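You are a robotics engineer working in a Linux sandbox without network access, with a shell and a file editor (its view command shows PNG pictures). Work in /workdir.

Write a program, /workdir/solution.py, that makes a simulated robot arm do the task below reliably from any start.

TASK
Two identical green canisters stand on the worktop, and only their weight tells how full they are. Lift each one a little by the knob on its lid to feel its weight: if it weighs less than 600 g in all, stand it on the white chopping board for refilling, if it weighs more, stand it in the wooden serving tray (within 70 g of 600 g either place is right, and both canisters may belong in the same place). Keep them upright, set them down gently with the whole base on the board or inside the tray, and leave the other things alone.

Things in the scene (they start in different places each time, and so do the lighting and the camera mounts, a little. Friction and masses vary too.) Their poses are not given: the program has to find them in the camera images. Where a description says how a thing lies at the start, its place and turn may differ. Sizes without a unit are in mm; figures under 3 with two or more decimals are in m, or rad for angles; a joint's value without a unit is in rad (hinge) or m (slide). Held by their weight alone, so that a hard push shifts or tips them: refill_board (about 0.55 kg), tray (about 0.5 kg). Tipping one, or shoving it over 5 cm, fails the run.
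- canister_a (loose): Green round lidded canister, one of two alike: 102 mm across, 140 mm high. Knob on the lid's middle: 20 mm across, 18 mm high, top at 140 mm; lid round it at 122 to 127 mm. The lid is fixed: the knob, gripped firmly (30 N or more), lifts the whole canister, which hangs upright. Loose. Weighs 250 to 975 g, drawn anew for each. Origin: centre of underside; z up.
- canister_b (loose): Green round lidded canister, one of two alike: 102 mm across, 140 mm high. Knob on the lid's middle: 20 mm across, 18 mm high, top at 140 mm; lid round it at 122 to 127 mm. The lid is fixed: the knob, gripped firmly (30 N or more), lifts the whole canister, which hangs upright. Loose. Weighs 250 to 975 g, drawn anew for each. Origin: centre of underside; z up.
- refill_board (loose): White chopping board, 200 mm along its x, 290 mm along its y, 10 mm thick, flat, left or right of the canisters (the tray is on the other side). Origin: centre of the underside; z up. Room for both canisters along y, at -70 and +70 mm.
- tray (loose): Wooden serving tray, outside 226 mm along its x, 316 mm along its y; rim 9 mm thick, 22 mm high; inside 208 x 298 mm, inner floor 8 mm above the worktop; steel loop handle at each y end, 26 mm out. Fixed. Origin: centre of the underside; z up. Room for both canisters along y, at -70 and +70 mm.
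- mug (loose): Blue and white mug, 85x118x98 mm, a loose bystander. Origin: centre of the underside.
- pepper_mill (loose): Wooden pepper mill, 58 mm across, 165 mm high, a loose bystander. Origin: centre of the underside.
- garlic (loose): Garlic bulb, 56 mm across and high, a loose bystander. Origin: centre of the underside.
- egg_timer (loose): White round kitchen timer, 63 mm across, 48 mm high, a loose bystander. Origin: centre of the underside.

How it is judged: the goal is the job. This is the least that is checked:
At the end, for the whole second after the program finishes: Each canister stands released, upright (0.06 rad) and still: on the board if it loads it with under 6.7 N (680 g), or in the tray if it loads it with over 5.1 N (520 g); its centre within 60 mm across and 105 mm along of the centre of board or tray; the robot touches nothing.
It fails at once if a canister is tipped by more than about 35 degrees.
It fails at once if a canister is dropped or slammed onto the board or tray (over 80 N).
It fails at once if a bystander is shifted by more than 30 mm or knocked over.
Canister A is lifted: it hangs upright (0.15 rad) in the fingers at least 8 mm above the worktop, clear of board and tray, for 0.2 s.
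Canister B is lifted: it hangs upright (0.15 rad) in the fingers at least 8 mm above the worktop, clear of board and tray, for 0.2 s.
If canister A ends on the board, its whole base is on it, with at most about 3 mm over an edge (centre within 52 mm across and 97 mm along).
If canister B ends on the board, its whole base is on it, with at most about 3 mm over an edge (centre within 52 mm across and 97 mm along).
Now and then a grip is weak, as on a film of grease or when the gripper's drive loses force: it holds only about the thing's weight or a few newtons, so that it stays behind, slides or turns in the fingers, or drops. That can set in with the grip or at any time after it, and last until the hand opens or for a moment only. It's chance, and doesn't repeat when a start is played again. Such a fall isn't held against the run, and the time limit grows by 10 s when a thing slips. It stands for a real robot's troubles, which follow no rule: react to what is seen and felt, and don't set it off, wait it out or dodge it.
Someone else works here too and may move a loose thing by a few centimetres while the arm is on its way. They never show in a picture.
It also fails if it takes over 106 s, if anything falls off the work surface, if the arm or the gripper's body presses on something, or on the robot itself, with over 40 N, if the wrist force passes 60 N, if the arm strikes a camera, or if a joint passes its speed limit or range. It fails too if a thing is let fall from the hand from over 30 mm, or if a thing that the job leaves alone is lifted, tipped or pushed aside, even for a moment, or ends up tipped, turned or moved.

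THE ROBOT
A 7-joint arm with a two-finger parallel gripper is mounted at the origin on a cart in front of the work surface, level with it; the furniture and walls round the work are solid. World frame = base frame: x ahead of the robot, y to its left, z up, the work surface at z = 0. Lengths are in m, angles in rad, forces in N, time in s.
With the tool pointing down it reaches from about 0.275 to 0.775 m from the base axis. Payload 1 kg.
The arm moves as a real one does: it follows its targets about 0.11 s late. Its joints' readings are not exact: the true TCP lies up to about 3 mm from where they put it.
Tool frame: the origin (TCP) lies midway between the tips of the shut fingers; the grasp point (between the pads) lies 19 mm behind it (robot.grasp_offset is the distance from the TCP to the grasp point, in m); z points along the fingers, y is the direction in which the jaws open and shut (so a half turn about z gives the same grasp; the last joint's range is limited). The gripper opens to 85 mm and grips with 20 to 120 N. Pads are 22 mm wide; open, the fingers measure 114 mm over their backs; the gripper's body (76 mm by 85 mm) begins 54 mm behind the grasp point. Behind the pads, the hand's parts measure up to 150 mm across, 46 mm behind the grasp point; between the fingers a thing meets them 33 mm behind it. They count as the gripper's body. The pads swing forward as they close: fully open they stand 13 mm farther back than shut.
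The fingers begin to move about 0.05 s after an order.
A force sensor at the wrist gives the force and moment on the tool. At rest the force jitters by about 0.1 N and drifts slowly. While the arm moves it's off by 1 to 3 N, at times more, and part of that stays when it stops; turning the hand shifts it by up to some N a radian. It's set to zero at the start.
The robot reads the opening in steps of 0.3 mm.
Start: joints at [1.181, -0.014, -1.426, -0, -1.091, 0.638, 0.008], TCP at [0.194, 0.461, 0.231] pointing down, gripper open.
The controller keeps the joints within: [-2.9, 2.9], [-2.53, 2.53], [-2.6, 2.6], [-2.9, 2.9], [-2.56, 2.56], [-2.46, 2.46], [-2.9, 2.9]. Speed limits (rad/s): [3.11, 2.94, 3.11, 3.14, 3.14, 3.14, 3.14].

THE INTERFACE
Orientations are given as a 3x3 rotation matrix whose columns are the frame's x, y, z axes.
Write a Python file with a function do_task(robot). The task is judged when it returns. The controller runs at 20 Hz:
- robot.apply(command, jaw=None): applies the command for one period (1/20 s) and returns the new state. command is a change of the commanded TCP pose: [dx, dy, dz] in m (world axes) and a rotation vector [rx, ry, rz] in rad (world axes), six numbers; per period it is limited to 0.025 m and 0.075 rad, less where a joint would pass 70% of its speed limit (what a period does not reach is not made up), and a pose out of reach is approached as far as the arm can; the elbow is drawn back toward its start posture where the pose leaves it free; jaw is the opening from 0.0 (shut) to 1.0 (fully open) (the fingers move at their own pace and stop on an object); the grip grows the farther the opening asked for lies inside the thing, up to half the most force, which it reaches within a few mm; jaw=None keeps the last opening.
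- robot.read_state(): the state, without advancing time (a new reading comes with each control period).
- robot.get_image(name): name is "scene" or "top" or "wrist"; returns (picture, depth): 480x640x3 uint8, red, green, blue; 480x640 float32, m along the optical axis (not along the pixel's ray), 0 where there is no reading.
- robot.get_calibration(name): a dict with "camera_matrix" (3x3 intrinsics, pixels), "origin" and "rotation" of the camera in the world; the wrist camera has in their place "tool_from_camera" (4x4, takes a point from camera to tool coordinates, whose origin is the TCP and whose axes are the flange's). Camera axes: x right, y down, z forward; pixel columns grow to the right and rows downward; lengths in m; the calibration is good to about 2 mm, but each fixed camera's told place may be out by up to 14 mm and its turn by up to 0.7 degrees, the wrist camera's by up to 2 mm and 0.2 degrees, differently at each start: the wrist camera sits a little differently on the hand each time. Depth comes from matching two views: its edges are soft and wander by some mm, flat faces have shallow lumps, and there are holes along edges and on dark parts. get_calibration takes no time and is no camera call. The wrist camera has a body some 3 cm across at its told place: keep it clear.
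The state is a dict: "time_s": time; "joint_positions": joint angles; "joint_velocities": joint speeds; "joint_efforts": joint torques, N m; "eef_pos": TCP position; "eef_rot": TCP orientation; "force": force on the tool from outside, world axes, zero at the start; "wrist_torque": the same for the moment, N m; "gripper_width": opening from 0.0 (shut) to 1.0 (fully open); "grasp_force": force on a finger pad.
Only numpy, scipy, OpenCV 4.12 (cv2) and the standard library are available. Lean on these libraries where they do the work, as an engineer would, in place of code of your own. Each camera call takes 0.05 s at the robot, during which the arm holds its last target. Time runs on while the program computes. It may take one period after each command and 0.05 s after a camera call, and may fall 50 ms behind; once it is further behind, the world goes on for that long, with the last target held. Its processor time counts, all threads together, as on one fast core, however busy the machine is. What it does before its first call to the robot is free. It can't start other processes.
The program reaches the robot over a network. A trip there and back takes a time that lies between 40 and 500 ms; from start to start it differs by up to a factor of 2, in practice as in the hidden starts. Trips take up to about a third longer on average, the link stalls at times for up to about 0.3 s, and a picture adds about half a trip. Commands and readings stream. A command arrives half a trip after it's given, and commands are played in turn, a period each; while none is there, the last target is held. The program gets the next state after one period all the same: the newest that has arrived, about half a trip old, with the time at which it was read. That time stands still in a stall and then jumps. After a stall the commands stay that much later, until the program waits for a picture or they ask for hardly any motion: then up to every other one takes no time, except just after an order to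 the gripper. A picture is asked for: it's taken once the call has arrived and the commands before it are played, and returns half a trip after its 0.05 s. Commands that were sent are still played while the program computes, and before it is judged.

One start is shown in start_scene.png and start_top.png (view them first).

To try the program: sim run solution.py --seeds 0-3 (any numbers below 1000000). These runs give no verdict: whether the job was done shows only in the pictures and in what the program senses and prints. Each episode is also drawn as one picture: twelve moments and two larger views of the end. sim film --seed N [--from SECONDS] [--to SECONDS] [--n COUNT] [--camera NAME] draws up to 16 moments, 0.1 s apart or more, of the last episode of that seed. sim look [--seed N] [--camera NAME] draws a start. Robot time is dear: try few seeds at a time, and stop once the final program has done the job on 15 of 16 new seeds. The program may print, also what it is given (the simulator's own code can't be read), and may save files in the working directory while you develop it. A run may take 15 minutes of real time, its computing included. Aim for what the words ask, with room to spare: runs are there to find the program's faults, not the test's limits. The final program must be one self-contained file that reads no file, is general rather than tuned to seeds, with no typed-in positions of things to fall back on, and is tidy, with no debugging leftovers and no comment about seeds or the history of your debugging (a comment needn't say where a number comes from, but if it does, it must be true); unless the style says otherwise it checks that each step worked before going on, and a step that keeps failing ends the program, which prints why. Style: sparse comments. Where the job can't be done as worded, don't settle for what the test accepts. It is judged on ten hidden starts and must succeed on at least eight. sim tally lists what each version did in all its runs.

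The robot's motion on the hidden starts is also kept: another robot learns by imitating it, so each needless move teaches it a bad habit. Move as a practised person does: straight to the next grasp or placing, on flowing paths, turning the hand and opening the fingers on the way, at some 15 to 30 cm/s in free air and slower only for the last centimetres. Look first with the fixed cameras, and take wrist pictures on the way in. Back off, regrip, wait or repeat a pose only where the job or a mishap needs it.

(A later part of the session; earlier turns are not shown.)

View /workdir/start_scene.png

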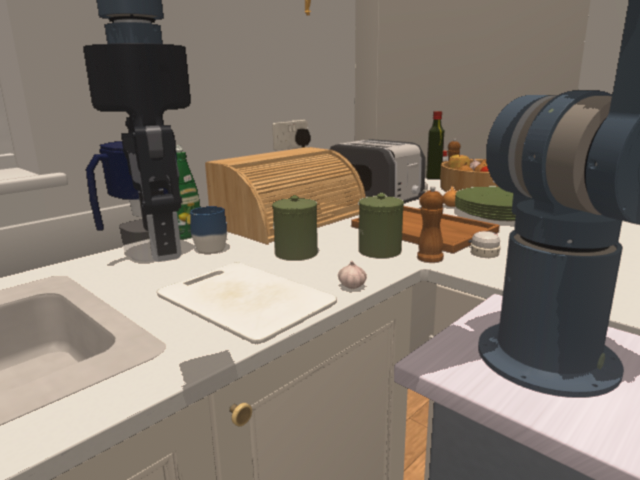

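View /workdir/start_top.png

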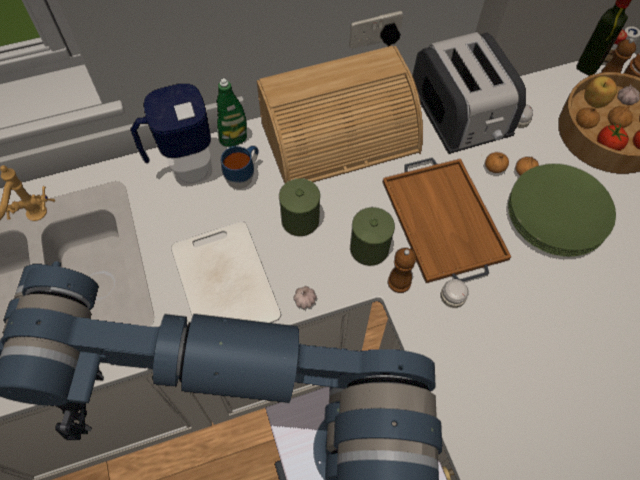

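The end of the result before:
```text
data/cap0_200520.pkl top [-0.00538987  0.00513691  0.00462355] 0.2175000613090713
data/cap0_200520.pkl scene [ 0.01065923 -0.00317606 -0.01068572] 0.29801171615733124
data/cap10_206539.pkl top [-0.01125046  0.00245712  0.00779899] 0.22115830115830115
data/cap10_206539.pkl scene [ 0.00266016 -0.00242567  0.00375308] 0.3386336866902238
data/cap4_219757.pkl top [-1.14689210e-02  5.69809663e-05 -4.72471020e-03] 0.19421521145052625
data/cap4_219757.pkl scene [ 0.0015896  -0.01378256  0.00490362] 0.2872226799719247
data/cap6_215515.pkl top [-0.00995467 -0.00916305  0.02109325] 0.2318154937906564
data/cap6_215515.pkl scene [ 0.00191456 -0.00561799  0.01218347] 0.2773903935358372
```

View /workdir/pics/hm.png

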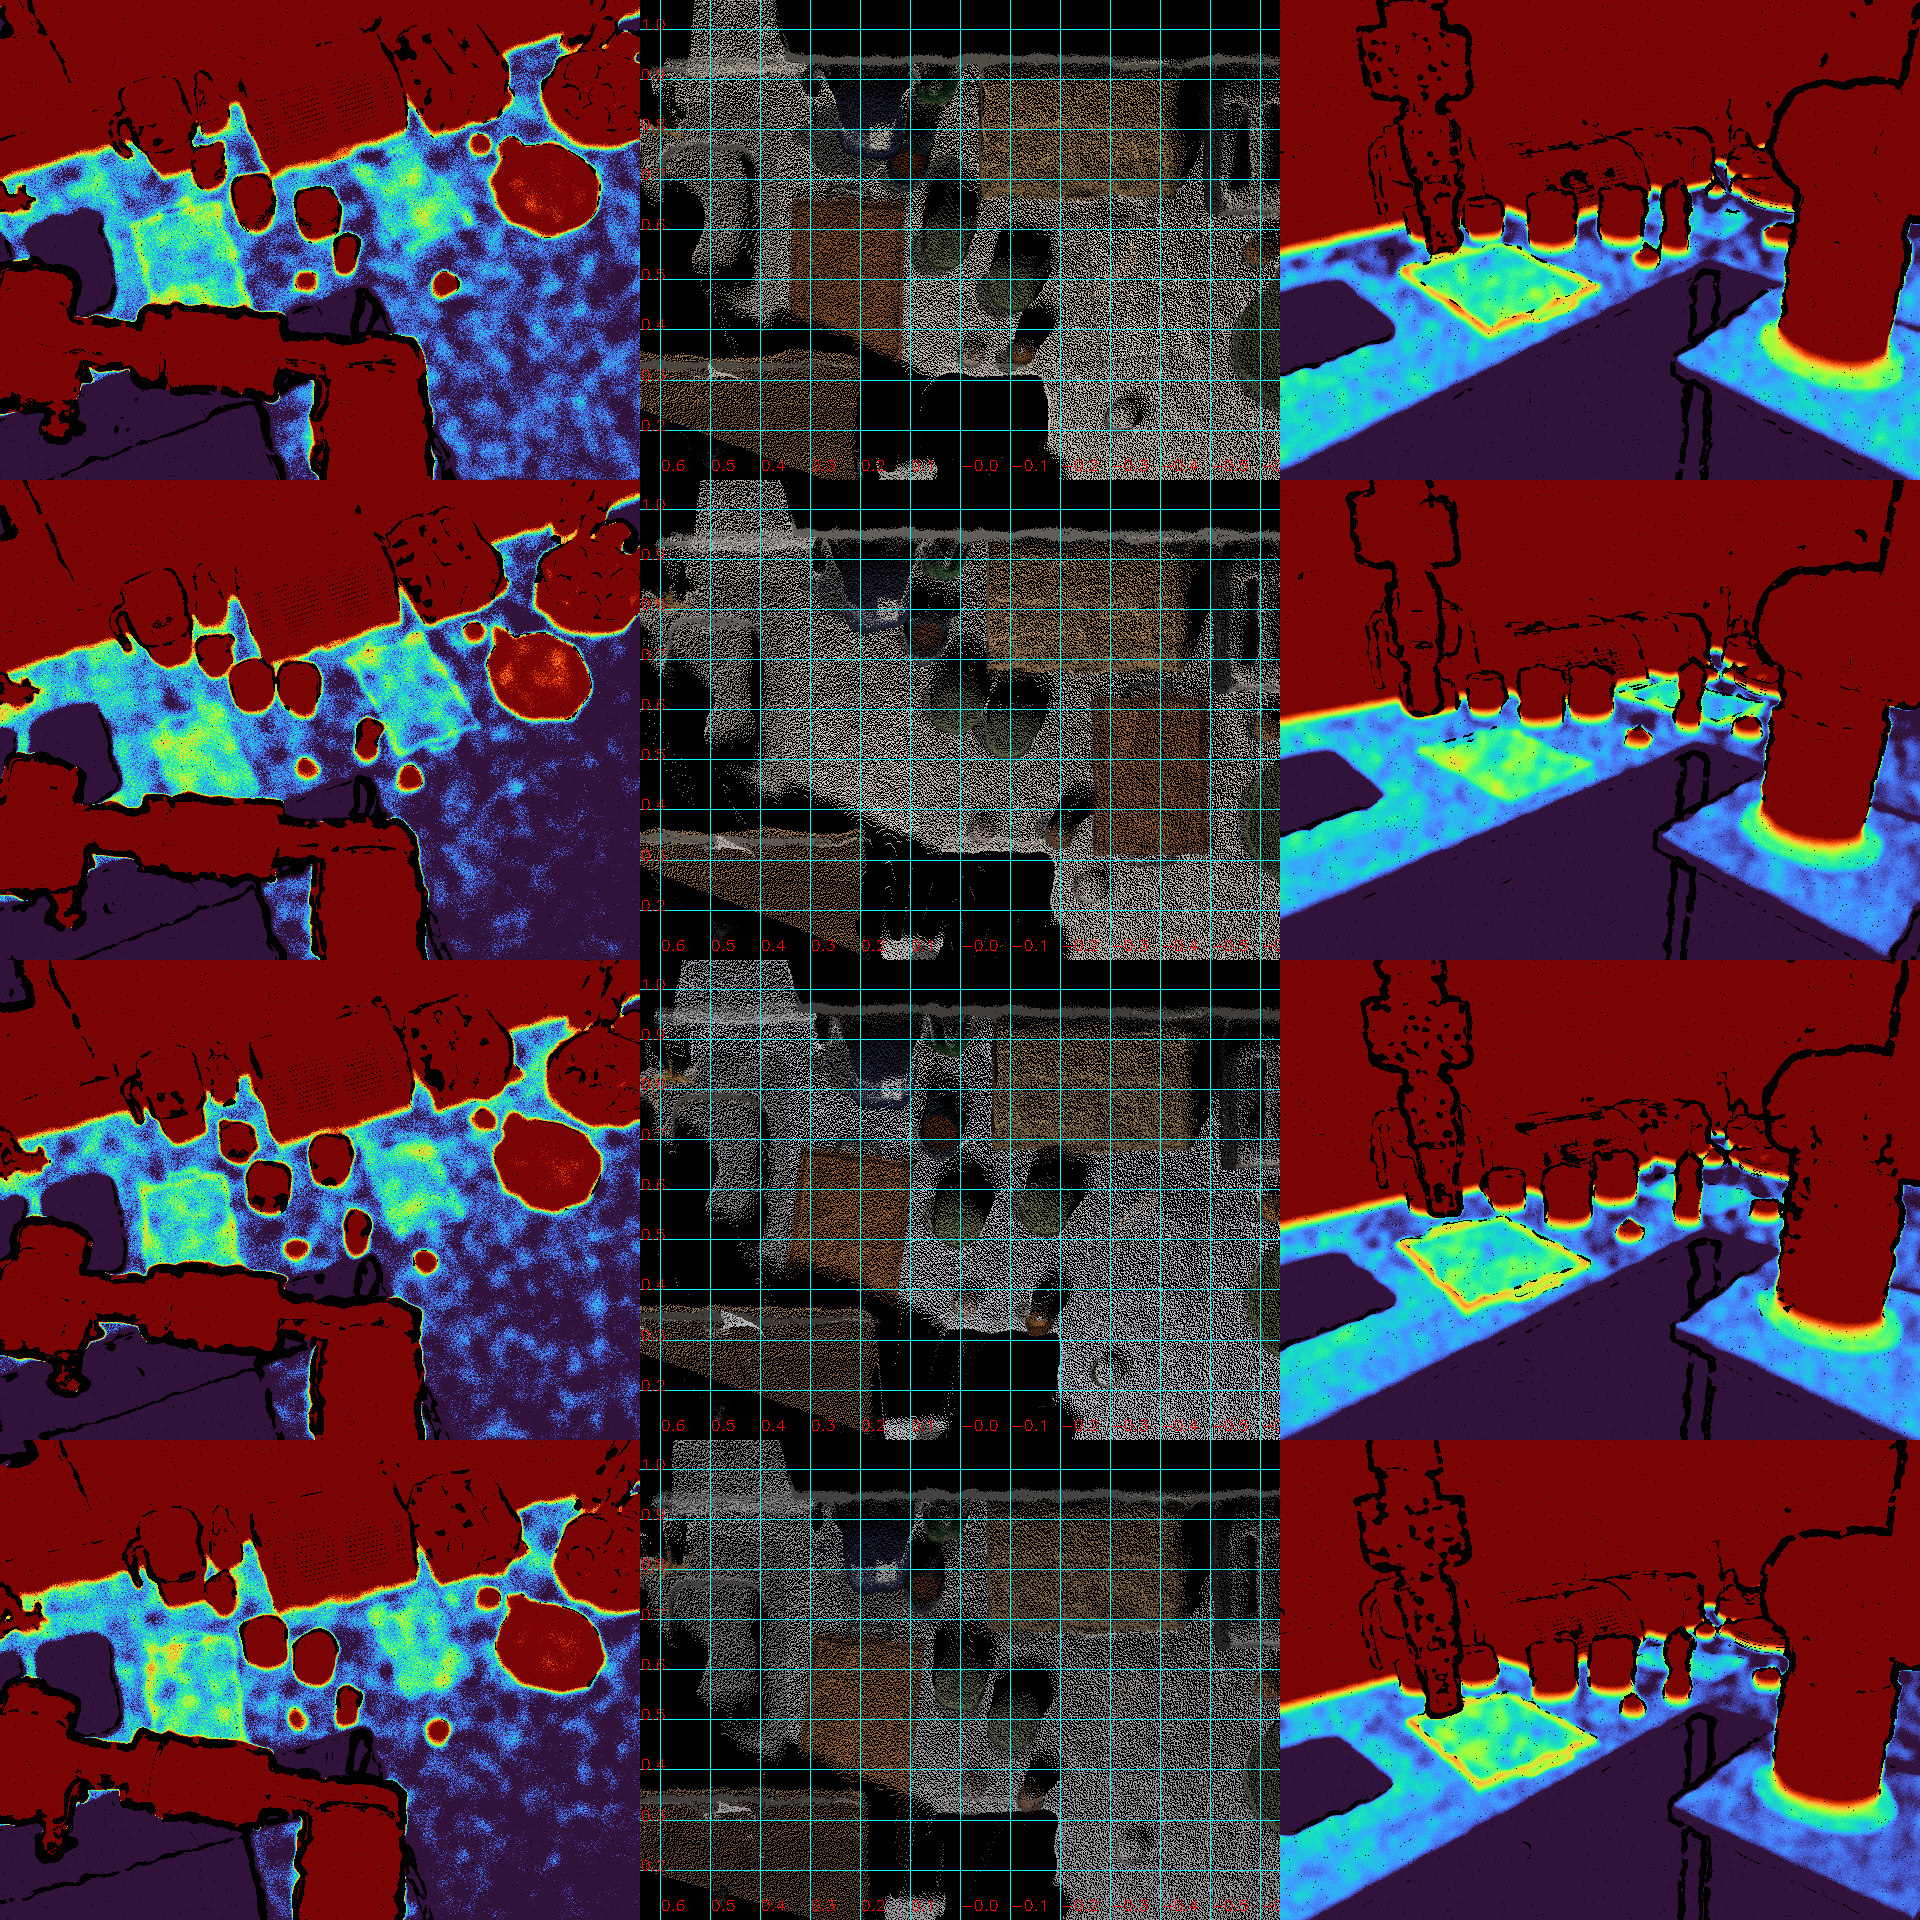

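```bash
cd /workdir; cat > exp1.py <<'E'
import numpy as np, pickle, time, os, cv2
from scipy.spatial.transform import Rotation as Rot
V,U=np.mgrid[:480,:640]
def cloud(dep,K,R,o):
    return np.stack([(U-K[0,2])/K[0,0]*dep,(V-K[1,2])/K[1,1]*dep,dep],-1)@R.T+o
def green(im):
    f=im.astype(float); return (f[...,1]>1.04*f[...,0])&(f[...,1]>1.2*f[...,2])
def do_task(robot):
    L=[];I=[];s=robot.read_state()
    c={'p':s['eef_pos'].copy(),'R':Rot.from_matrix(s['eef_rot']),'tag':''}
    def step(p,R,jaw=None):
        s=robot.apply(np.r_[p-c['p'],(R*c['R'].inv()).as_rotvec()],jaw);c['p']=p.copy();c['R']=R
        L.append((c['tag'],p.copy(),jaw,s));return s
    def move(p,T,yaw=None,jaw=None):
        p=np.array(p,float);p0=c['p'];R0=c['R'];n=int(T*20)
        rv=np.zeros(3) if yaw is None else (Rot.from_euler('xz',[np.pi,yaw])*R0.inv()).as_rotvec()
        for i in range(1,n+1):
            t=i/n;u=t**3*(10-15*t+6*t*t);step(p0+(p-p0)*u,Rot.from_rotvec(rv*u)*R0,jaw)
    def hold(n,tag='',jaw=None):
        c['tag']=tag
        for i in range(n): s=step(c['p'],c['R'],jaw)
        c['tag']='';return s
    def pic(n,tag):
        s0=robot.read_state();im,d=robot.get_image(n);s=robot.read_state();k=robot.get_calibration(n)
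        if n=='wrist':
            T=k['tool_from_camera'];R=s['eef_rot']@T[:3,:3];o=s['eef_pos']+s['eef_rot']@T[:3,3]
        else: R,o=k['rotation'],k['origin']
        I.append(dict(n=n,tag=tag,im=im,d=d,K=k['camera_matrix'],R=R,o=o,s0=s0,s=s,i=len(L)))
        return im,d,cloud(d,k['camera_matrix'],R,o)
    im,d,P=pic('top','start')
    m=green(im)&(P[...,2]>.095)&(P[...,2]<.16)&(P[...,0]<.68)&(abs(P[...,1])<.25)&(d>0)
    q=P[m][:,:2].astype('f4');_,_,cs=cv2.kmeans(q,2,None,(3,30,1e-4),4,cv2.KMEANS_PP_CENTERS)
    a=cs[np.argmax(cs[:,1])].astype(float);print(cs)
    move([*a,.22],2.6,0,.55)
    pic('wrist','arrive');hold(6);im,d,P=pic('wrist','hover');pic('top','hover')
    for i in range(4):
        m=green(im)&(P[...,2]>.112)&(P[...,2]<.15)&(np.linalg.norm(P[...,:2]-a,axis=-1)<.06)&(d>0)
        a=cv2.minEnclosingCircle((P[m][:,:2]*1000).astype('f4'));print(a);a=np.array(a[0])/1000
    move([*a,.18],.7);hold(4);pic('wrist','low')
    for T in [.5,1.,.5,1.,2.]:
        move([*a,.16],.6);hold(12,'e0');move([*a,.18],T);hold(16,'e1_%g'%T)
    move([*a,.131],1.);hold(10,'base');pic('wrist','pregrasp');hold(14,'close',0.)
    move([*a,.151],.8);hold(24,'weigh');pic('wrist','weigh');pic('top','weigh');pic('scene','weigh')
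    move([*a,.171],.6);hold(16,'weigh2')
    move([.5,.15,.171],1.2);hold(4);pic('wrist','carry')
    move([.44,.23,.171],.8);hold(4);pic('wrist','near');pic('top','near');pic('scene','near')
    move([.56,.23,.171],1.);hold(4);pic('wrist','far');pic('top','far')
    move([.5,.23,.148],1.);s=hold(10,'pre');f0=s['force'][2]
    c['tag']='down'
    for i in range(60):
        s=step(c['p']-[0,0,.0003],c['R'])
        if s['force'][2]>f0+12:break
    hold(10,'contact');hold(14,'open',.55);move(c['p']+[0,0,.07],.8);hold(6);pic('wrist','after')
    pickle.dump((L,I),open('data/exp1_%d.pkl'%len([f for f in os.listdir('data') if f.startswith('exp1')]),'wb'))
E
sim run exp1.py --seeds 0; sim run exp1.py --seeds 3
```

```text
seed 0: ran (39.2 s, 0.08 s of it while the program computed)
  peaks (forces smoothed over 0.04 s; joint_speed as a share of its limit): {'wrist_N': 17.85, 'joint_speed': 0.32}
  printed:
    [[ 0.59037197 -0.16685441]
     [ 0.52420056 -0.01192021]]
    ((522.4769287109375, -5.966475009918213), 52.217735290527344)
    ((522.4769287109375, -5.966475009918213), 52.217735290527344)
    ((522.4769287109375, -5.966475009918213), 52.217735290527344)
    ((522.4769287109375, -5.966475009918213), 52.217735290527344)
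seed 0 drawn, picture: /workdir/pics/film_13_0.png
1 run
seed 3: ran (39.82 s, 0.21 s of it while the program computed)
  peaks (forces smoothed over 0.04 s; joint_speed as a share of its limit): {'wrist_N': 18.16, 'joint_speed': 0.32}; upsets: ['canister_a was moved 25 mm at 2.0 s']
  printed:
    [[ 0.5193226  -0.02159186]
     [ 0.4801567  -0.17093647]]
    ((517.9349365234375, 4.51747989654541), 51.57545852661133)
    ((517.2310180664062, 8.819941520690918), 52.8095817565918)
    ((517.2310180664062, 8.819941520690918), 52.8095817565918)
    ((517.2310180664062, 8.819941520690918), 52.8095817565918)
seed 3 drawn, picture: /workdir/pics/film_14_3.png
1 run
```

```bash
cd /workdir; cat > an1.py <<'E'
import pickle,cv2,numpy as np,sys
np.set_printoptions(precision=3,suppress=True,linewidth=200)
V,U=np.mgrid[:480,:640]
def cloud(dep,K,R,o):
    return np.stack([(U-K[0,2])/K[0,0]*dep,(V-K[1,2])/K[1,1]*dep,dep],-1)@R.T+o
for e in [0,1]:
    L,I=pickle.load(open(f'data/exp1_{e}.pkl','rb'))
    T=[]
    for x in I:
        P=cloud(x['d'],x['K'],x['R'],x['o'])
        print(x['n'],x['tag'],x['s0']['time_s'],x['s']['time_s'],x['s0']['eef_pos']*1e3,x['s']['eef_pos']*1e3, L[x['i']][3]['time_s'] if x['i']<len(L) else '')
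        a=x['im'][:,:,::-1].copy();cv2.putText(a,x['n']+' '+x['tag'],(5,20),0,.7,(0,0,255),2)
        if x['n']=='wrist':
            h=P[...,2];h=np.where(h>.08,h-.115,h)
            im=cv2.applyColorMap(np.clip((h+.01)/.04*255,0,255).astype('u1'),cv2.COLORMAP_TURBO);im[x['d']==0]=0
            T+=[a,im]
        else: T+=[a]
    T+=[T[0]*0]*(-len(T)%5)
    cv2.imwrite(f'pics/e{e}.png',cv2.resize(np.vstack([np.hstack(T[i:i+5]) for i in range(0,len(T),5)]),None,fx=.65,fy=.65,interpolation=cv2.INTER_AREA))
    import itertools
    for tag,g in itertools.groupby(L,lambda l:l[0]):
        g=list(g)
        if tag: print(tag,'F',np.mean([l[3]['force'] for l in g[-6:]],0),'err',(g[-1][3]['eef_pos']-g[-1][1])*1e3,'eff',np.mean([l[3]['joint_efforts'] for l in g[-6:]],0),g[-1][3]['gripper_width']*85,g[-1][3]['grasp_force'])
L,I=pickle.load(open(f'data/exp1_0.pkl','rb'))
i0=[i for i,l in enumerate(L) if l[0]=='base'][0]
for l in L[i0-22:i0+66]+L[-90:-14]:
    s=l[3];print(l[0],'%.3f'%s['time_s'],'%.2f %.2f'%(l[1][2]*1e3,s['eef_pos'][2]*1e3),s['force'],'%.1f %.1f'%(s['gripper_width']*85,s['grasp_force']))
E
python3 an1.py
```

View /workdir/pics/e0.png

```text
top start 0.0 0.175 [193.559 460.676 230.706] [193.525 460.653 230.687] 0.225
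wrist arrive 2.775 3.0583 [520.149  -7.154 220.988] [523.818 -11.129 220.554] 3.1083
wrist hover 3.3583 3.5917 [524.222 -11.434 220.68 ] [524.292 -11.584 220.595] 3.95
top hover 3.5917 3.8167 [524.292 -11.584 220.595] [524.353 -11.608 220.624] 3.95
wrist low 4.8 5.0333 [522.023  -5.862 180.344] [522.551  -5.741 180.386] 5.075
wrist pregrasp 21.5167 21.8083 [522.763  -5.616 131.811] [522.79   -5.608 131.84 ] 21.8417
wrist weigh 24.5 24.7667 [522.562  -5.652 151.664] [522.689  -5.669 151.805] 25.275
top weigh 24.7667 25.0 [522.689  -5.669 151.805] [522.868  -5.655 152.032] 25.275
scene weigh 25.0 25.225 [522.868  -5.655 152.032] [522.858  -5.659 152.02 ] 25.275
wrist carry 28.025 28.3583 [498.541 143.095 172.074] [499.7   149.796 171.456] 28.4083
wrist near 29.3583 29.6917 [450.184 219.08  171.535] [440.358 230.799 171.46 ] 30.15
top near 29.6917 29.9167 [440.358 230.799 171.46 ] [440.078 230.648 171.529] 30.15
scene near 29.9167 30.15 [440.078 230.648 171.529] [439.999 230.598 171.631] 30.15
wrist far 31.375 31.6 [558.076 229.673 171.278] [559.387 229.724 171.356] 31.8167
top far 31.6 31.8167 [559.387 229.724 171.356] [559.841 229.937 171.886] 31.8167
wrist after 37.5917 37.8417 [500.279 230.399 207.005] [500.157 230.37  206.994] 
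e0 F [ 3.643 -3.464  0.03 ] err [-0.154  0.316  0.121] eff [  7.567 -18.728  23.732  -2.608   3.668  -1.335   0.364] 46.819672131147534 0.0
e1_0.5 F [ 3.659 -3.482 -0.062] err [0.468 0.292 0.923] eff [  7.524 -48.434  31.613  -3.154  -0.148   1.33    0.299] 46.819672131147534 0.0
e0 F [ 3.59  -3.547  0.055] err [-0.032  0.349  0.593] eff [  7.516 -15.102  22.538  -3.625   3.705  -1.315   0.318] 46.819672131147534 0.0
e1_1 F [ 3.679 -3.575  0.023] err [0.064 0.303 0.505] eff [  7.517 -48.442  38.352  -4.368  -0.156   1.342   0.3  ] 46.819672131147534 0.0
e0 F [ 3.613 -3.523  0.014] err [0.082 0.088 0.792] eff [  7.456 -15.108  21.84   -2.864   3.675  -1.312   0.303] 46.819672131147534 0.0
e1_0.5 F [ 3.715 -3.46   0.013] err [0.354 0.049 0.768] eff [  7.438 -48.407  33.148  -0.408  -0.144   1.349   0.275] 46.819672131147534 0.0
e0 F [ 3.489 -3.375  0.125] err [-0.009  0.087  0.69 ] eff [  7.42  -15.171  22.318   1.83    3.697  -1.329   0.282] 46.819672131147534 0.0
e1_1 F [ 3.722 -3.508 -0.045] err [0.079 0.346 0.5  ] eff [  7.365 -48.45   38.37    0.931  -0.157   1.361   0.254] 46.819672131147534 0.0
e0 F [ 3.708 -3.636  0.217] err [0.116 0.368 0.84 ] eff [  7.365 -15.131  21.49    0.07    3.707  -1.298   0.259] 46.819672131147534 0.0
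e1_2 F [ 3.656 -3.392 -0.083] err [0.111 0.352 0.563] eff [  7.295 -48.602  39.1    -1.846  -0.142   1.328   0.188] 46.819672131147534 0.0
base F [ 3.664 -3.4    0.18 ] err [0.286 0.35  0.811] eff [  7.282 -16.842  20.035  -2.865   3.573  -1.31    0.205] 46.819672131147534 0.0
close F [ 3.289 -3.796  2.059] err [0.061 0.295 0.504] eff [  7.246 -15.739  19.767  -3.376   3.508  -1.281   0.205] 14.380327868852458 58.55581880910904
weigh F [ 3.735 -3.555 -3.457] err [0.085 0.315 0.664] eff [  6.949 -50.94   41.019  -3.954  -0.056   1.335   0.2  ] 14.380327868852458 58.62765645812033
weigh2 F [ 3.743 -3.559 -3.258] err [0.462 0.313 1.26 ] eff [  6.705 -43.557  34.184  -4.585   0.122   1.295   0.182] 14.380327868852458 58.62845326540992
pre F [ 3.812 -3.345 -3.261] err [0.529 0.237 0.707] eff [  7.452 -52.095  22.376  -2.718   0.084  -1.326   0.337] 14.380327868852458 58.65065124751709
down F [ 3.667 -5.328  3.046] err [0.496 0.478 3.218] eff [  5.228 -17.416  18.493  -2.611   3.873  -1.566   0.36 ] 14.380327868852458 59.9226488998147
contact F [ 1.419 -8.656 16.98 ] err [0.54  0.512 3.126] eff [  5.092 -12.133  13.108  -2.582   4.312  -2.695   0.339] 14.380327868852458 60.71850133899716
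open F [ 3.788 -3.469  0.049] err [0.224 0.386 0.301] eff [  4.555 -18.913  20.115  -2.582   3.628  -1.157   0.362] 46.819672131147534 0.0
top start 0.0 0.2 [193.54  460.667 230.678] [193.556 460.645 230.684] 0.2417
wrist arrive 2.7917 3.0833 [514.978 -16.371 221.059] [518.957 -20.815 220.591] 3.15
wrist hover 3.3917 3.6917 [519.366 -21.117 220.693] [519.44  -21.272 220.618] 4.1917
top hover 3.6917 3.9583 [519.44  -21.272 220.618] [519.487 -21.263 220.63 ] 4.1917
wrist low 5.025 5.2917 [516.677   9.002 180.615] [517.387   9.22  180.556] 5.3583
wrist pregrasp 21.8083 22.1333 [517.53    9.049 131.831] [517.576   9.056 131.874] 22.1833
wrist weigh 24.8333 25.125 [517.532   9.031 151.936] [517.502   9.025 151.922] 25.7
top weigh 25.125 25.3917 [517.502   9.025 151.922] [517.513   9.037 151.924] 25.7
scene weigh 25.3917 25.6417 [517.513   9.037 151.924] [517.524   9.034 151.94 ] 25.7
wrist carry 28.4583 28.7417 [499.576 149.833 171.885] [499.831 150.07  171.563] 28.7917
wrist near 29.7333 30.0333 [441.001 230.885 171.658] [440.113 231.065 171.543] 30.6083
top near 30.0333 30.3083 [440.113 231.065 171.543] [439.813 230.869 171.616] 30.6083
scene near 30.3083 30.575 [439.813 230.869 171.616] [440.071 230.651 171.615] 30.6083
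wrist far 31.775 32.0667 [559.563 229.804 171.233] [559.629 229.758 171.384] 32.3917
top far 32.0667 32.35 [559.629 229.758 171.384] [560.151 230.029 172.258] 32.3917
wrist after 38.0917 38.3833 [500.346 230.408 207.039] [500.18  230.311 207.009] 
e0 F [ 0.167 -0.974 -0.078] err [-0.191  0.378  0.106] eff [  2.609 -18.201  23.626  -2.677   3.644  -1.298   0.294] 46.819672131147534 0.0
e1_0.5 F [ 0.107 -1.137 -0.262] err [0.477 0.417 0.952] eff [  0.365 -47.826  31.7    -3.365  -0.157   1.36    0.24 ] 46.819672131147534 0.0
e0 F [ 0.222 -1.016 -0.244] err [-0.032  0.405  0.68 ] eff [ -1.632 -14.65   22.388  -3.952   3.683  -1.283   0.195] 46.819672131147534 0.0
e1_1 F [ 0.085 -1.116 -0.226] err [0.088 0.154 0.52 ] eff [ -4.727 -47.789  38.228  -3.025  -0.151   1.325   0.111] 46.819672131147534 0.0
e0 F [ 0.14  -1.099 -0.261] err [0.081 0.159 0.817] eff [ -6.789 -14.647  21.897  -1.059   3.679  -1.287   0.042] 46.819672131147534 0.0
e1_0.5 F [ 0.064 -0.981 -0.283] err [ 0.39  -0.032  0.78 ] eff [ -7.844 -47.753  33.236   1.064  -0.159   1.337  -0.01 ] 46.819672131147534 0.0
e0 F [ 0.24  -0.989 -0.176] err [-0.029  0.201  0.714] eff [ -4.751 -14.7    22.229   1.52    3.682  -1.315  -0.071] 46.819672131147534 0.0
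e1_1 F [ 0.372 -1.072 -0.145] err [0.098 0.228 0.533] eff [  1.962 -47.829  38.291  -0.124  -0.147   1.319  -0.16 ] 46.819672131147534 0.0
e0 F [ 0.325 -1.015 -0.237] err [0.114 0.24  0.846] eff [  6.427 -14.628  21.804  -1.21    3.671  -1.317  -0.232] 46.819672131147534 0.0
e1_2 F [ 0.228 -1.056 -0.14 ] err [0.112 0.496 0.573] eff [  3.592 -47.96   38.804  -3.748  -0.138   1.346  -0.358] 46.819672131147534 0.0
base F [ 0.143 -1.025 -0.092] err [0.299 0.229 0.831] eff [  0.551 -16.31   20.009  -3.427   3.543  -1.301  -0.226] 46.819672131147534 0.0
close F [-1.964 -3.94  13.256] err [0.121 0.166 0.663] eff [ -1.219 -15.503  19.385  -2.235   3.509  -1.285  -0.068] 14.380327868852458 58.4675907518249
weigh F [ 0.293 -1.093 -7.157] err [0.301 0.211 0.936] eff [ -3.936 -51.935  42.732  -0.332   0.337   1.196   0.233] 14.380327868852458 58.67711628321558
weigh2 F [ 0.413 -1.035 -7.241] err [0.445 0.351 1.319] eff [ -7.589 -44.948  35.897   2.088   0.432   1.203   0.282] 14.380327868852458 58.676920681027696
pre F [ 0.406 -0.959 -7.251] err [0.517 0.281 0.726] eff [  7.333 -54.754  23.882  -4.108   0.223  -1.221   0.349] 14.380327868852458 58.689158539054915
down F [-1.278 -0.521 -1.082] err [0.248 0.459 3.512] eff [  4.754 -19.509  20.562  -4.242   4.337  -1.701   0.351] 14.380327868852458 59.976745209423825
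contact F [-5.946 -1.31  16.699] err [0.313 0.506 3.358] eff [  4.384 -12.213  13.945  -4.289   4.964  -3.214   0.4  ] 14.380327868852458 61.18795234244317
open F [ 0.258 -1.072 -0.118] err [0.852 0.629 0.658] eff [  3.792 -18.978  20.007  -3.848   2.759  -1.059   0.299] 46.819672131147534 0.0
e1_2 19.983 180.00 180.57 [ 3.522 -3.536 -0.139] 46.8 0.0
e1_2 20.025 180.00 180.56 [ 3.583 -3.405  0.002] 46.8 0.0
 20.092 179.94 180.53 [ 3.662 -3.468 -0.071] 46.8 0.0
 20.133 179.58 180.54 [ 3.585 -3.446 -0.001] 46.8 0.0
 20.192 178.70 180.56 [ 3.773 -3.488 -0.05 ] 46.8 0.0
 20.233 177.16 180.53 [ 3.758 -3.516 -0.145] 46.8 0.0
 20.283 174.93 180.53 [ 3.522 -3.562 -0.023] 46.8 0.0
 20.333 172.01 180.56 [ 3.662 -3.395 -0.024] 46.8 0.0
 20.367 168.48 180.54 [ 3.622 -3.509  0.07 ] 46.8 0.0
 20.425 164.45 180.57 [ 3.646 -3.586 -0.292] 46.8 0.0
 20.483 160.06 180.55 [ 3.221 -3.51   0.184] 46.8 0.0
 20.542 155.50 179.59 [ 3.634 -3.483  0.908] 46.8 0.0
 20.583 150.94 177.82 [ 4.147 -3.692  0.571] 46.8 0.0
 20.642 146.55 174.06 [ 3.944 -4.147  0.093] 46.8 0.0
 20.683 142.52 170.59 [ 4.391 -3.791 -0.451] 46.8 0.0
 20.725 138.99 166.48 [ 3.016 -3.7   -1.202] 46.8 0.0
 20.792 136.07 159.10 [ 3.226 -4.25   0.024] 46.8 0.0
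 20.833 133.84 154.43 [ 3.229 -3.565  0.442] 46.8 0.0
 20.875 132.30 149.97 [ 4.256 -4.111 -0.164] 46.8 0.0
 20.933 131.42 144.37 [ 3.231 -4.137 -0.653] 46.8 0.0
 20.983 131.06 140.36 [ 3.651 -4.486 -0.425] 46.8 0.0
 21.033 131.00 137.11 [ 3.186 -3.445 -0.369] 46.8 0.0
base 21.083 131.00 134.71 [ 3.994 -4.048 -0.222] 46.8 0.0
base 21.133 131.00 133.08 [ 3.767 -2.986 -0.117] 46.8 0.0
base 21.183 131.00 132.16 [ 3.668 -3.444 -0.026] 46.8 0.0
base 21.225 131.00 131.85 [ 4.099 -3.712 -0.037] 46.8 0.0
base 21.275 131.00 131.81 [ 3.78  -3.271  0.321] 46.8 0.0
base 21.333 131.00 131.86 [ 3.914 -3.418  0.149] 46.8 0.0
base 21.383 131.00 131.82 [ 3.539 -3.341  0.027] 46.8 0.0
base 21.433 131.00 131.82 [ 3.561 -3.484  0.095] 46.8 0.0
base 21.483 131.00 131.85 [ 3.607 -3.406  0.164] 46.8 0.0
base 21.517 131.00 131.81 [ 3.582 -3.477  0.323] 46.8 0.0
close 21.842 131.00 131.86 [ 3.703 -3.365  0.157] 46.8 0.0
close 21.892 131.00 131.80 [ 3.501 -3.312 -0.069] 46.8 0.0
close 21.950 131.00 131.82 [ 3.522 -3.451  0.097] 46.8 0.0
close 22.000 131.00 131.82 [ 3.603 -3.313  0.324] 45.5 0.0
close 22.042 131.00 131.75 [ 3.573 -3.387  0.101] 39.8 0.0
close 22.092 131.00 131.59 [ 3.642 -3.462  0.124] 32.4 0.0
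close 22.150 131.00 131.50 [ 3.467 -3.304 -0.151] 23.7 0.0
close 22.150 131.00 131.50 [ 3.467 -3.304 -0.151] 23.7 0.0
close 22.150 131.00 131.50 [ 3.467 -3.304 -0.151] 23.7 0.0
close 22.150 131.00 131.50 [ 3.467 -3.304 -0.151] 23.7 0.0
close 22.350 131.00 131.51 [ 3.134 -3.907  3.141] 14.4 58.6
close 22.408 131.00 131.51 [ 3.29  -4.077  3.171] 14.4 58.6
close 22.450 131.00 131.54 [ 3.164 -4.116  3.217] 14.4 58.6
close 22.500 131.00 131.50 [ 3.211 -4.065  3.126] 14.4 58.6
 22.542 131.04 131.52 [ 3.262 -4.3    3.156] 14.4 58.6
 22.600 131.32 131.51 [ 3.131 -4.003  3.175] 14.4 58.6
 22.658 131.98 131.48 [ 3.123 -4.103  3.211] 14.4 58.6
 22.692 133.07 131.50 [ 3.111 -4.099  3.193] 14.4 58.6
 22.750 134.60 131.53 [ 3.225 -4.042  3.093] 14.4 58.6
 22.800 136.50 131.49 [ 3.16  -4.037  3.154] 14.4 58.6
 22.850 138.68 131.53 [ 3.241 -4.016  3.145] 14.4 58.6
 22.900 141.00 131.53 [ 3.145 -4.165  3.158] 14.4 58.6
 22.942 143.32 131.49 [ 3.208 -4.04   3.249] 14.4 58.6
 22.992 145.50 131.53 [ 4.043 -3.409 -0.969] 14.4 58.6
 23.050 147.40 132.22 [ 3.042 -3.825 -2.937] 14.4 58.6
 23.100 148.93 133.57 [ 2.992 -2.914 -3.53 ] 14.4 58.6
 23.158 150.02 136.08 [ 2.874 -2.996 -3.734] 14.4 58.6
 23.208 150.68 139.04 [ 3.03  -2.967 -3.473] 14.4 58.6
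 23.242 150.96 141.18 [ 3.014 -3.584 -3.128] 14.4 58.6
 23.300 151.00 144.90 [ 3.668 -3.472 -2.512] 14.4 58.6
weigh 23.350 151.00 147.53 [ 4.042 -3.193 -3.023] 14.4 58.6
weigh 23.400 151.00 149.45 [ 3.716 -3.489 -2.732] 14.4 58.6
weigh 23.450 151.00 150.64 [ 3.362 -3.497 -2.918] 14.4 58.6
weigh 23.500 151.00 151.13 [ 3.606 -3.094 -3.321] 14.4 58.6
weigh 23.542 151.00 151.23 [ 3.663 -3.239 -3.253] 14.4 58.6
weigh 23.600 151.00 151.25 [ 3.785 -3.378 -3.314] 14.4 58.6
weigh 23.650 151.00 151.26 [ 3.6   -3.722 -3.421] 14.4 58.6
weigh 23.692 151.00 151.26 [ 3.451 -3.655 -3.352] 14.4 58.6
weigh 23.750 151.00 151.25 [ 3.407 -3.424 -3.397] 14.4 58.6
weigh 23.783 151.00 151.23 [ 3.813 -3.485 -3.18 ] 14.4 58.6
weigh 23.808 151.00 151.22 [ 3.619 -3.495 -3.347] 14.4 58.6
weigh 23.908 151.00 151.22 [ 3.83  -3.647 -3.328] 14.4 58.6
weigh 23.950 151.00 151.22 [ 3.826 -3.548 -3.429] 14.4 58.6
weigh 24.000 151.00 151.25 [ 3.513 -3.601 -3.416] 14.4 58.6
weigh 24.050 151.00 151.26 [ 3.738 -3.47  -3.603] 14.4 58.6
weigh 24.058 151.00 151.27 [ 3.573 -3.542 -3.715] 14.4 58.6
weigh 24.058 151.00 151.27 [ 3.573 -3.542 -3.715] 14.4 58.6
weigh 24.058 151.00 151.27 [ 3.573 -3.542 -3.715] 14.4 58.6
weigh 24.058 151.00 151.27 [ 3.573 -3.542 -3.715] 14.4 58.6
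weigh 24.300 151.00 151.67 [ 3.817 -3.643 -3.363] 14.4 58.6
weigh 24.350 151.00 151.68 [ 3.811 -3.486 -3.459] 14.4 58.6
weigh 24.408 151.00 151.68 [ 3.656 -3.388 -3.322] 14.4 58.6
weigh 24.450 151.00 151.67 [ 3.821 -3.602 -3.464] 14.4 58.6
weigh 24.500 151.00 151.66 [ 3.735 -3.667 -3.416] 14.4 58.6
 25.275 151.10 152.02 [ 3.62  -3.473 -3.325] 14.4 58.6
 25.333 151.71 152.03 [ 3.655 -3.445 -3.474] 14.4 58.6
pre 33.142 148.00 148.72 [ 3.9   -3.365 -3.465] 14.4 58.6
pre 33.192 148.00 148.70 [ 4.005 -3.414 -3.216] 14.4 58.7
pre 33.250 148.00 148.69 [ 3.892 -3.319 -3.214] 14.4 58.7
pre 33.292 148.00 148.69 [ 3.74  -3.305 -3.191] 14.4 58.7
pre 33.333 148.00 148.71 [ 3.655 -3.415 -3.257] 14.4 58.7
down 33.392 147.70 148.65 [ 3.709 -3.214 -3.18 ] 14.4 58.7
down 33.442 147.40 148.66 [ 3.832 -3.337 -3.115] 14.4 58.7
down 33.500 147.10 148.69 [ 3.892 -3.414 -3.071] 14.4 58.7
down 33.542 146.80 148.64 [ 3.701 -3.459 -3.013] 14.4 58.7
down 33.600 146.50 148.41 [ 4.122 -3.612 -3.298] 14.4 58.7
down 33.642 146.20 148.14 [ 4.097 -3.433 -3.242] 14.4 58.7
down 33.700 145.90 147.72 [ 3.907 -3.358 -3.078] 14.4 58.7
down 33.750 145.60 147.46 [ 3.91  -3.645 -3.543] 14.4 58.7
down 33.792 145.30 147.25 [ 3.9   -3.698 -3.039] 14.4 58.7
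down 33.842 145.00 147.03 [ 4.057 -3.606 -3.272] 14.4 58.7
down 33.892 144.70 146.84 [ 3.861 -3.686 -2.991] 14.4 58.7
down 33.942 144.40 146.65 [ 3.744 -3.502 -3.175] 14.4 58.7
down 33.983 144.10 146.48 [ 3.747 -3.525 -3.054] 14.4 58.7
down 34.042 143.80 146.22 [ 3.906 -3.653 -2.954] 14.4 58.7
down 34.100 143.50 145.94 [ 3.726 -3.559 -3.179] 14.4 58.7
down 34.142 143.20 145.78 [ 3.805 -3.802 -3.201] 14.4 58.7
down 34.200 142.90 145.53 [ 3.772 -3.554 -3.425] 14.4 58.7
down 34.250 142.60 145.32 [ 3.335 -3.857 -3.216] 14.4 58.7
down 34.300 142.30 145.13 [ 3.563 -3.564 -3.481] 14.4 58.7
down 34.342 142.00 145.01 [ 3.926 -3.391 -3.306] 14.4 58.6
down 34.392 141.70 144.86 [ 3.489 -3.684 -3.307] 14.4 58.7
down 34.442 141.40 144.65 [ 3.74  -3.66  -3.341] 14.4 58.7
down 34.492 141.10 144.48 [ 3.908 -3.432 -3.191] 14.4 58.7
down 34.542 140.80 144.27 [ 3.527 -3.146 -2.908] 14.4 58.7
down 34.592 140.50 144.08 [ 3.522 -3.698 -3.198] 14.4 58.7
down 34.642 140.20 143.89 [ 3.656 -3.525 -3.221] 14.4 58.7
down 34.692 139.90 143.67 [ 3.63  -3.583 -2.875] 14.4 58.7
down 34.742 139.60 143.23 [ 3.795 -3.351 -2.642] 14.4 58.7
down 34.800 139.30 142.46 [ 3.629 -3.153 -3.372] 14.4 58.7
down 34.850 139.00 141.84 [ 3.723 -2.945 -3.273] 14.4 58.7
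down 34.892 138.70 141.33 [ 3.539 -2.885 -3.163] 14.4 58.7
down 34.933 138.40 140.85 [ 3.666 -3.267 -3.591] 14.4 58.7
down 34.992 138.10 140.30 [ 3.71  -3.602 -3.765] 14.4 58.6
down 35.042 137.80 139.94 [ 4.097 -4.095 -1.42 ] 14.4 58.9
down 35.092 137.50 139.69 [ 4.219 -4.567 -0.123] 14.4 59.0
down 35.150 137.20 139.68 [ 3.832 -5.009  1.614] 14.4 59.2
down 35.175 136.90 139.67 [ 3.768 -5.174  2.171] 14.4 59.2
down 35.242 136.60 139.55 [ 3.282 -6.337  6.863] 14.4 59.7
down 35.292 136.30 139.52 [ 2.805 -6.785  9.17 ] 14.4 59.9
contact 35.333 136.30 139.51 [ 2.536 -7.171 10.605] 14.4 60.1
contact 35.383 136.30 139.45 [ 2.377 -7.659 12.725] 14.4 60.3
contact 35.425 136.30 139.45 [ 2.002 -8.285 14.407] 14.4 60.5
contact 35.500 136.30 139.41 [ 1.59  -8.647 16.773] 14.4 60.7
contact 35.542 136.30 139.43 [ 1.488 -8.685 16.832] 14.4 60.7
contact 35.592 136.30 139.43 [ 1.335 -8.697 16.865] 14.4 60.7
contact 35.642 136.30 139.45 [ 1.547 -8.692 17.021] 14.4 60.7
contact 35.692 136.30 139.42 [ 1.397 -8.697 16.979] 14.4 60.7
contact 35.733 136.30 139.42 [ 1.419 -8.711 17.154] 14.4 60.7
contact 35.792 136.30 139.43 [ 1.328 -8.451 17.031] 14.4 60.7
open 35.833 136.30 139.46 [ 1.31  -8.562 16.945] 14.4 60.7
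open 35.883 136.30 139.44 [ 1.208 -8.755 16.954] 14.4 60.7
open 35.933 136.30 139.44 [ 1.184 -8.602 16.875] 14.4 60.7
open 35.992 136.30 139.35 [ 1.95  -6.579 10.281] 16.1 25.3
open 36.042 136.30 138.71 [ 3.968 -3.186  0.622] 22.7 0.0
open 36.092 136.30 137.85 [ 3.736 -3.335  0.14 ] 30.1 0.0
open 36.142 136.30 137.09 [ 3.163 -3.397 -0.003] 37.5 0.0
open 36.192 136.30 136.69 [ 3.468 -3.414  0.115] 45.1 0.0
open 36.225 136.30 136.63 [ 3.749 -3.485  0.005] 46.5 0.0
open 36.292 136.30 136.60 [ 3.815 -3.479  0.038] 46.8 0.0
open 36.333 136.30 136.60 [ 3.803 -3.406  0.093] 46.8 0.0
open 36.392 136.30 136.61 [ 3.912 -3.505  0.068] 46.8 0.0
open 36.442 136.30 136.57 [ 3.825 -3.411  0.06 ] 46.8 0.0
open 36.492 136.30 136.60 [ 3.621 -3.528  0.032] 46.8 0.0
 36.542 136.46 136.61 [ 3.597 -3.347 -0.091] 46.8 0.0
 36.600 137.42 136.60 [ 3.869 -3.39   0.084] 46.8 0.0
 36.633 139.71 136.57 [ 3.781 -3.416  0.228] 46.8 0.0
 36.700 143.55 136.58 [ 3.783 -3.482  0.224] 46.8 0.0
 36.733 148.90 136.59 [ 3.77  -3.249  0.063] 46.8 0.0
 36.792 155.56 136.58 [ 3.867 -3.344  0.11 ] 46.8 0.0
 36.850 163.18 136.59 [ 3.69  -3.481 -0.052] 46.8 0.0
 36.892 171.30 137.19 [ 3.739 -3.324 -0.717] 46.8 0.0
```

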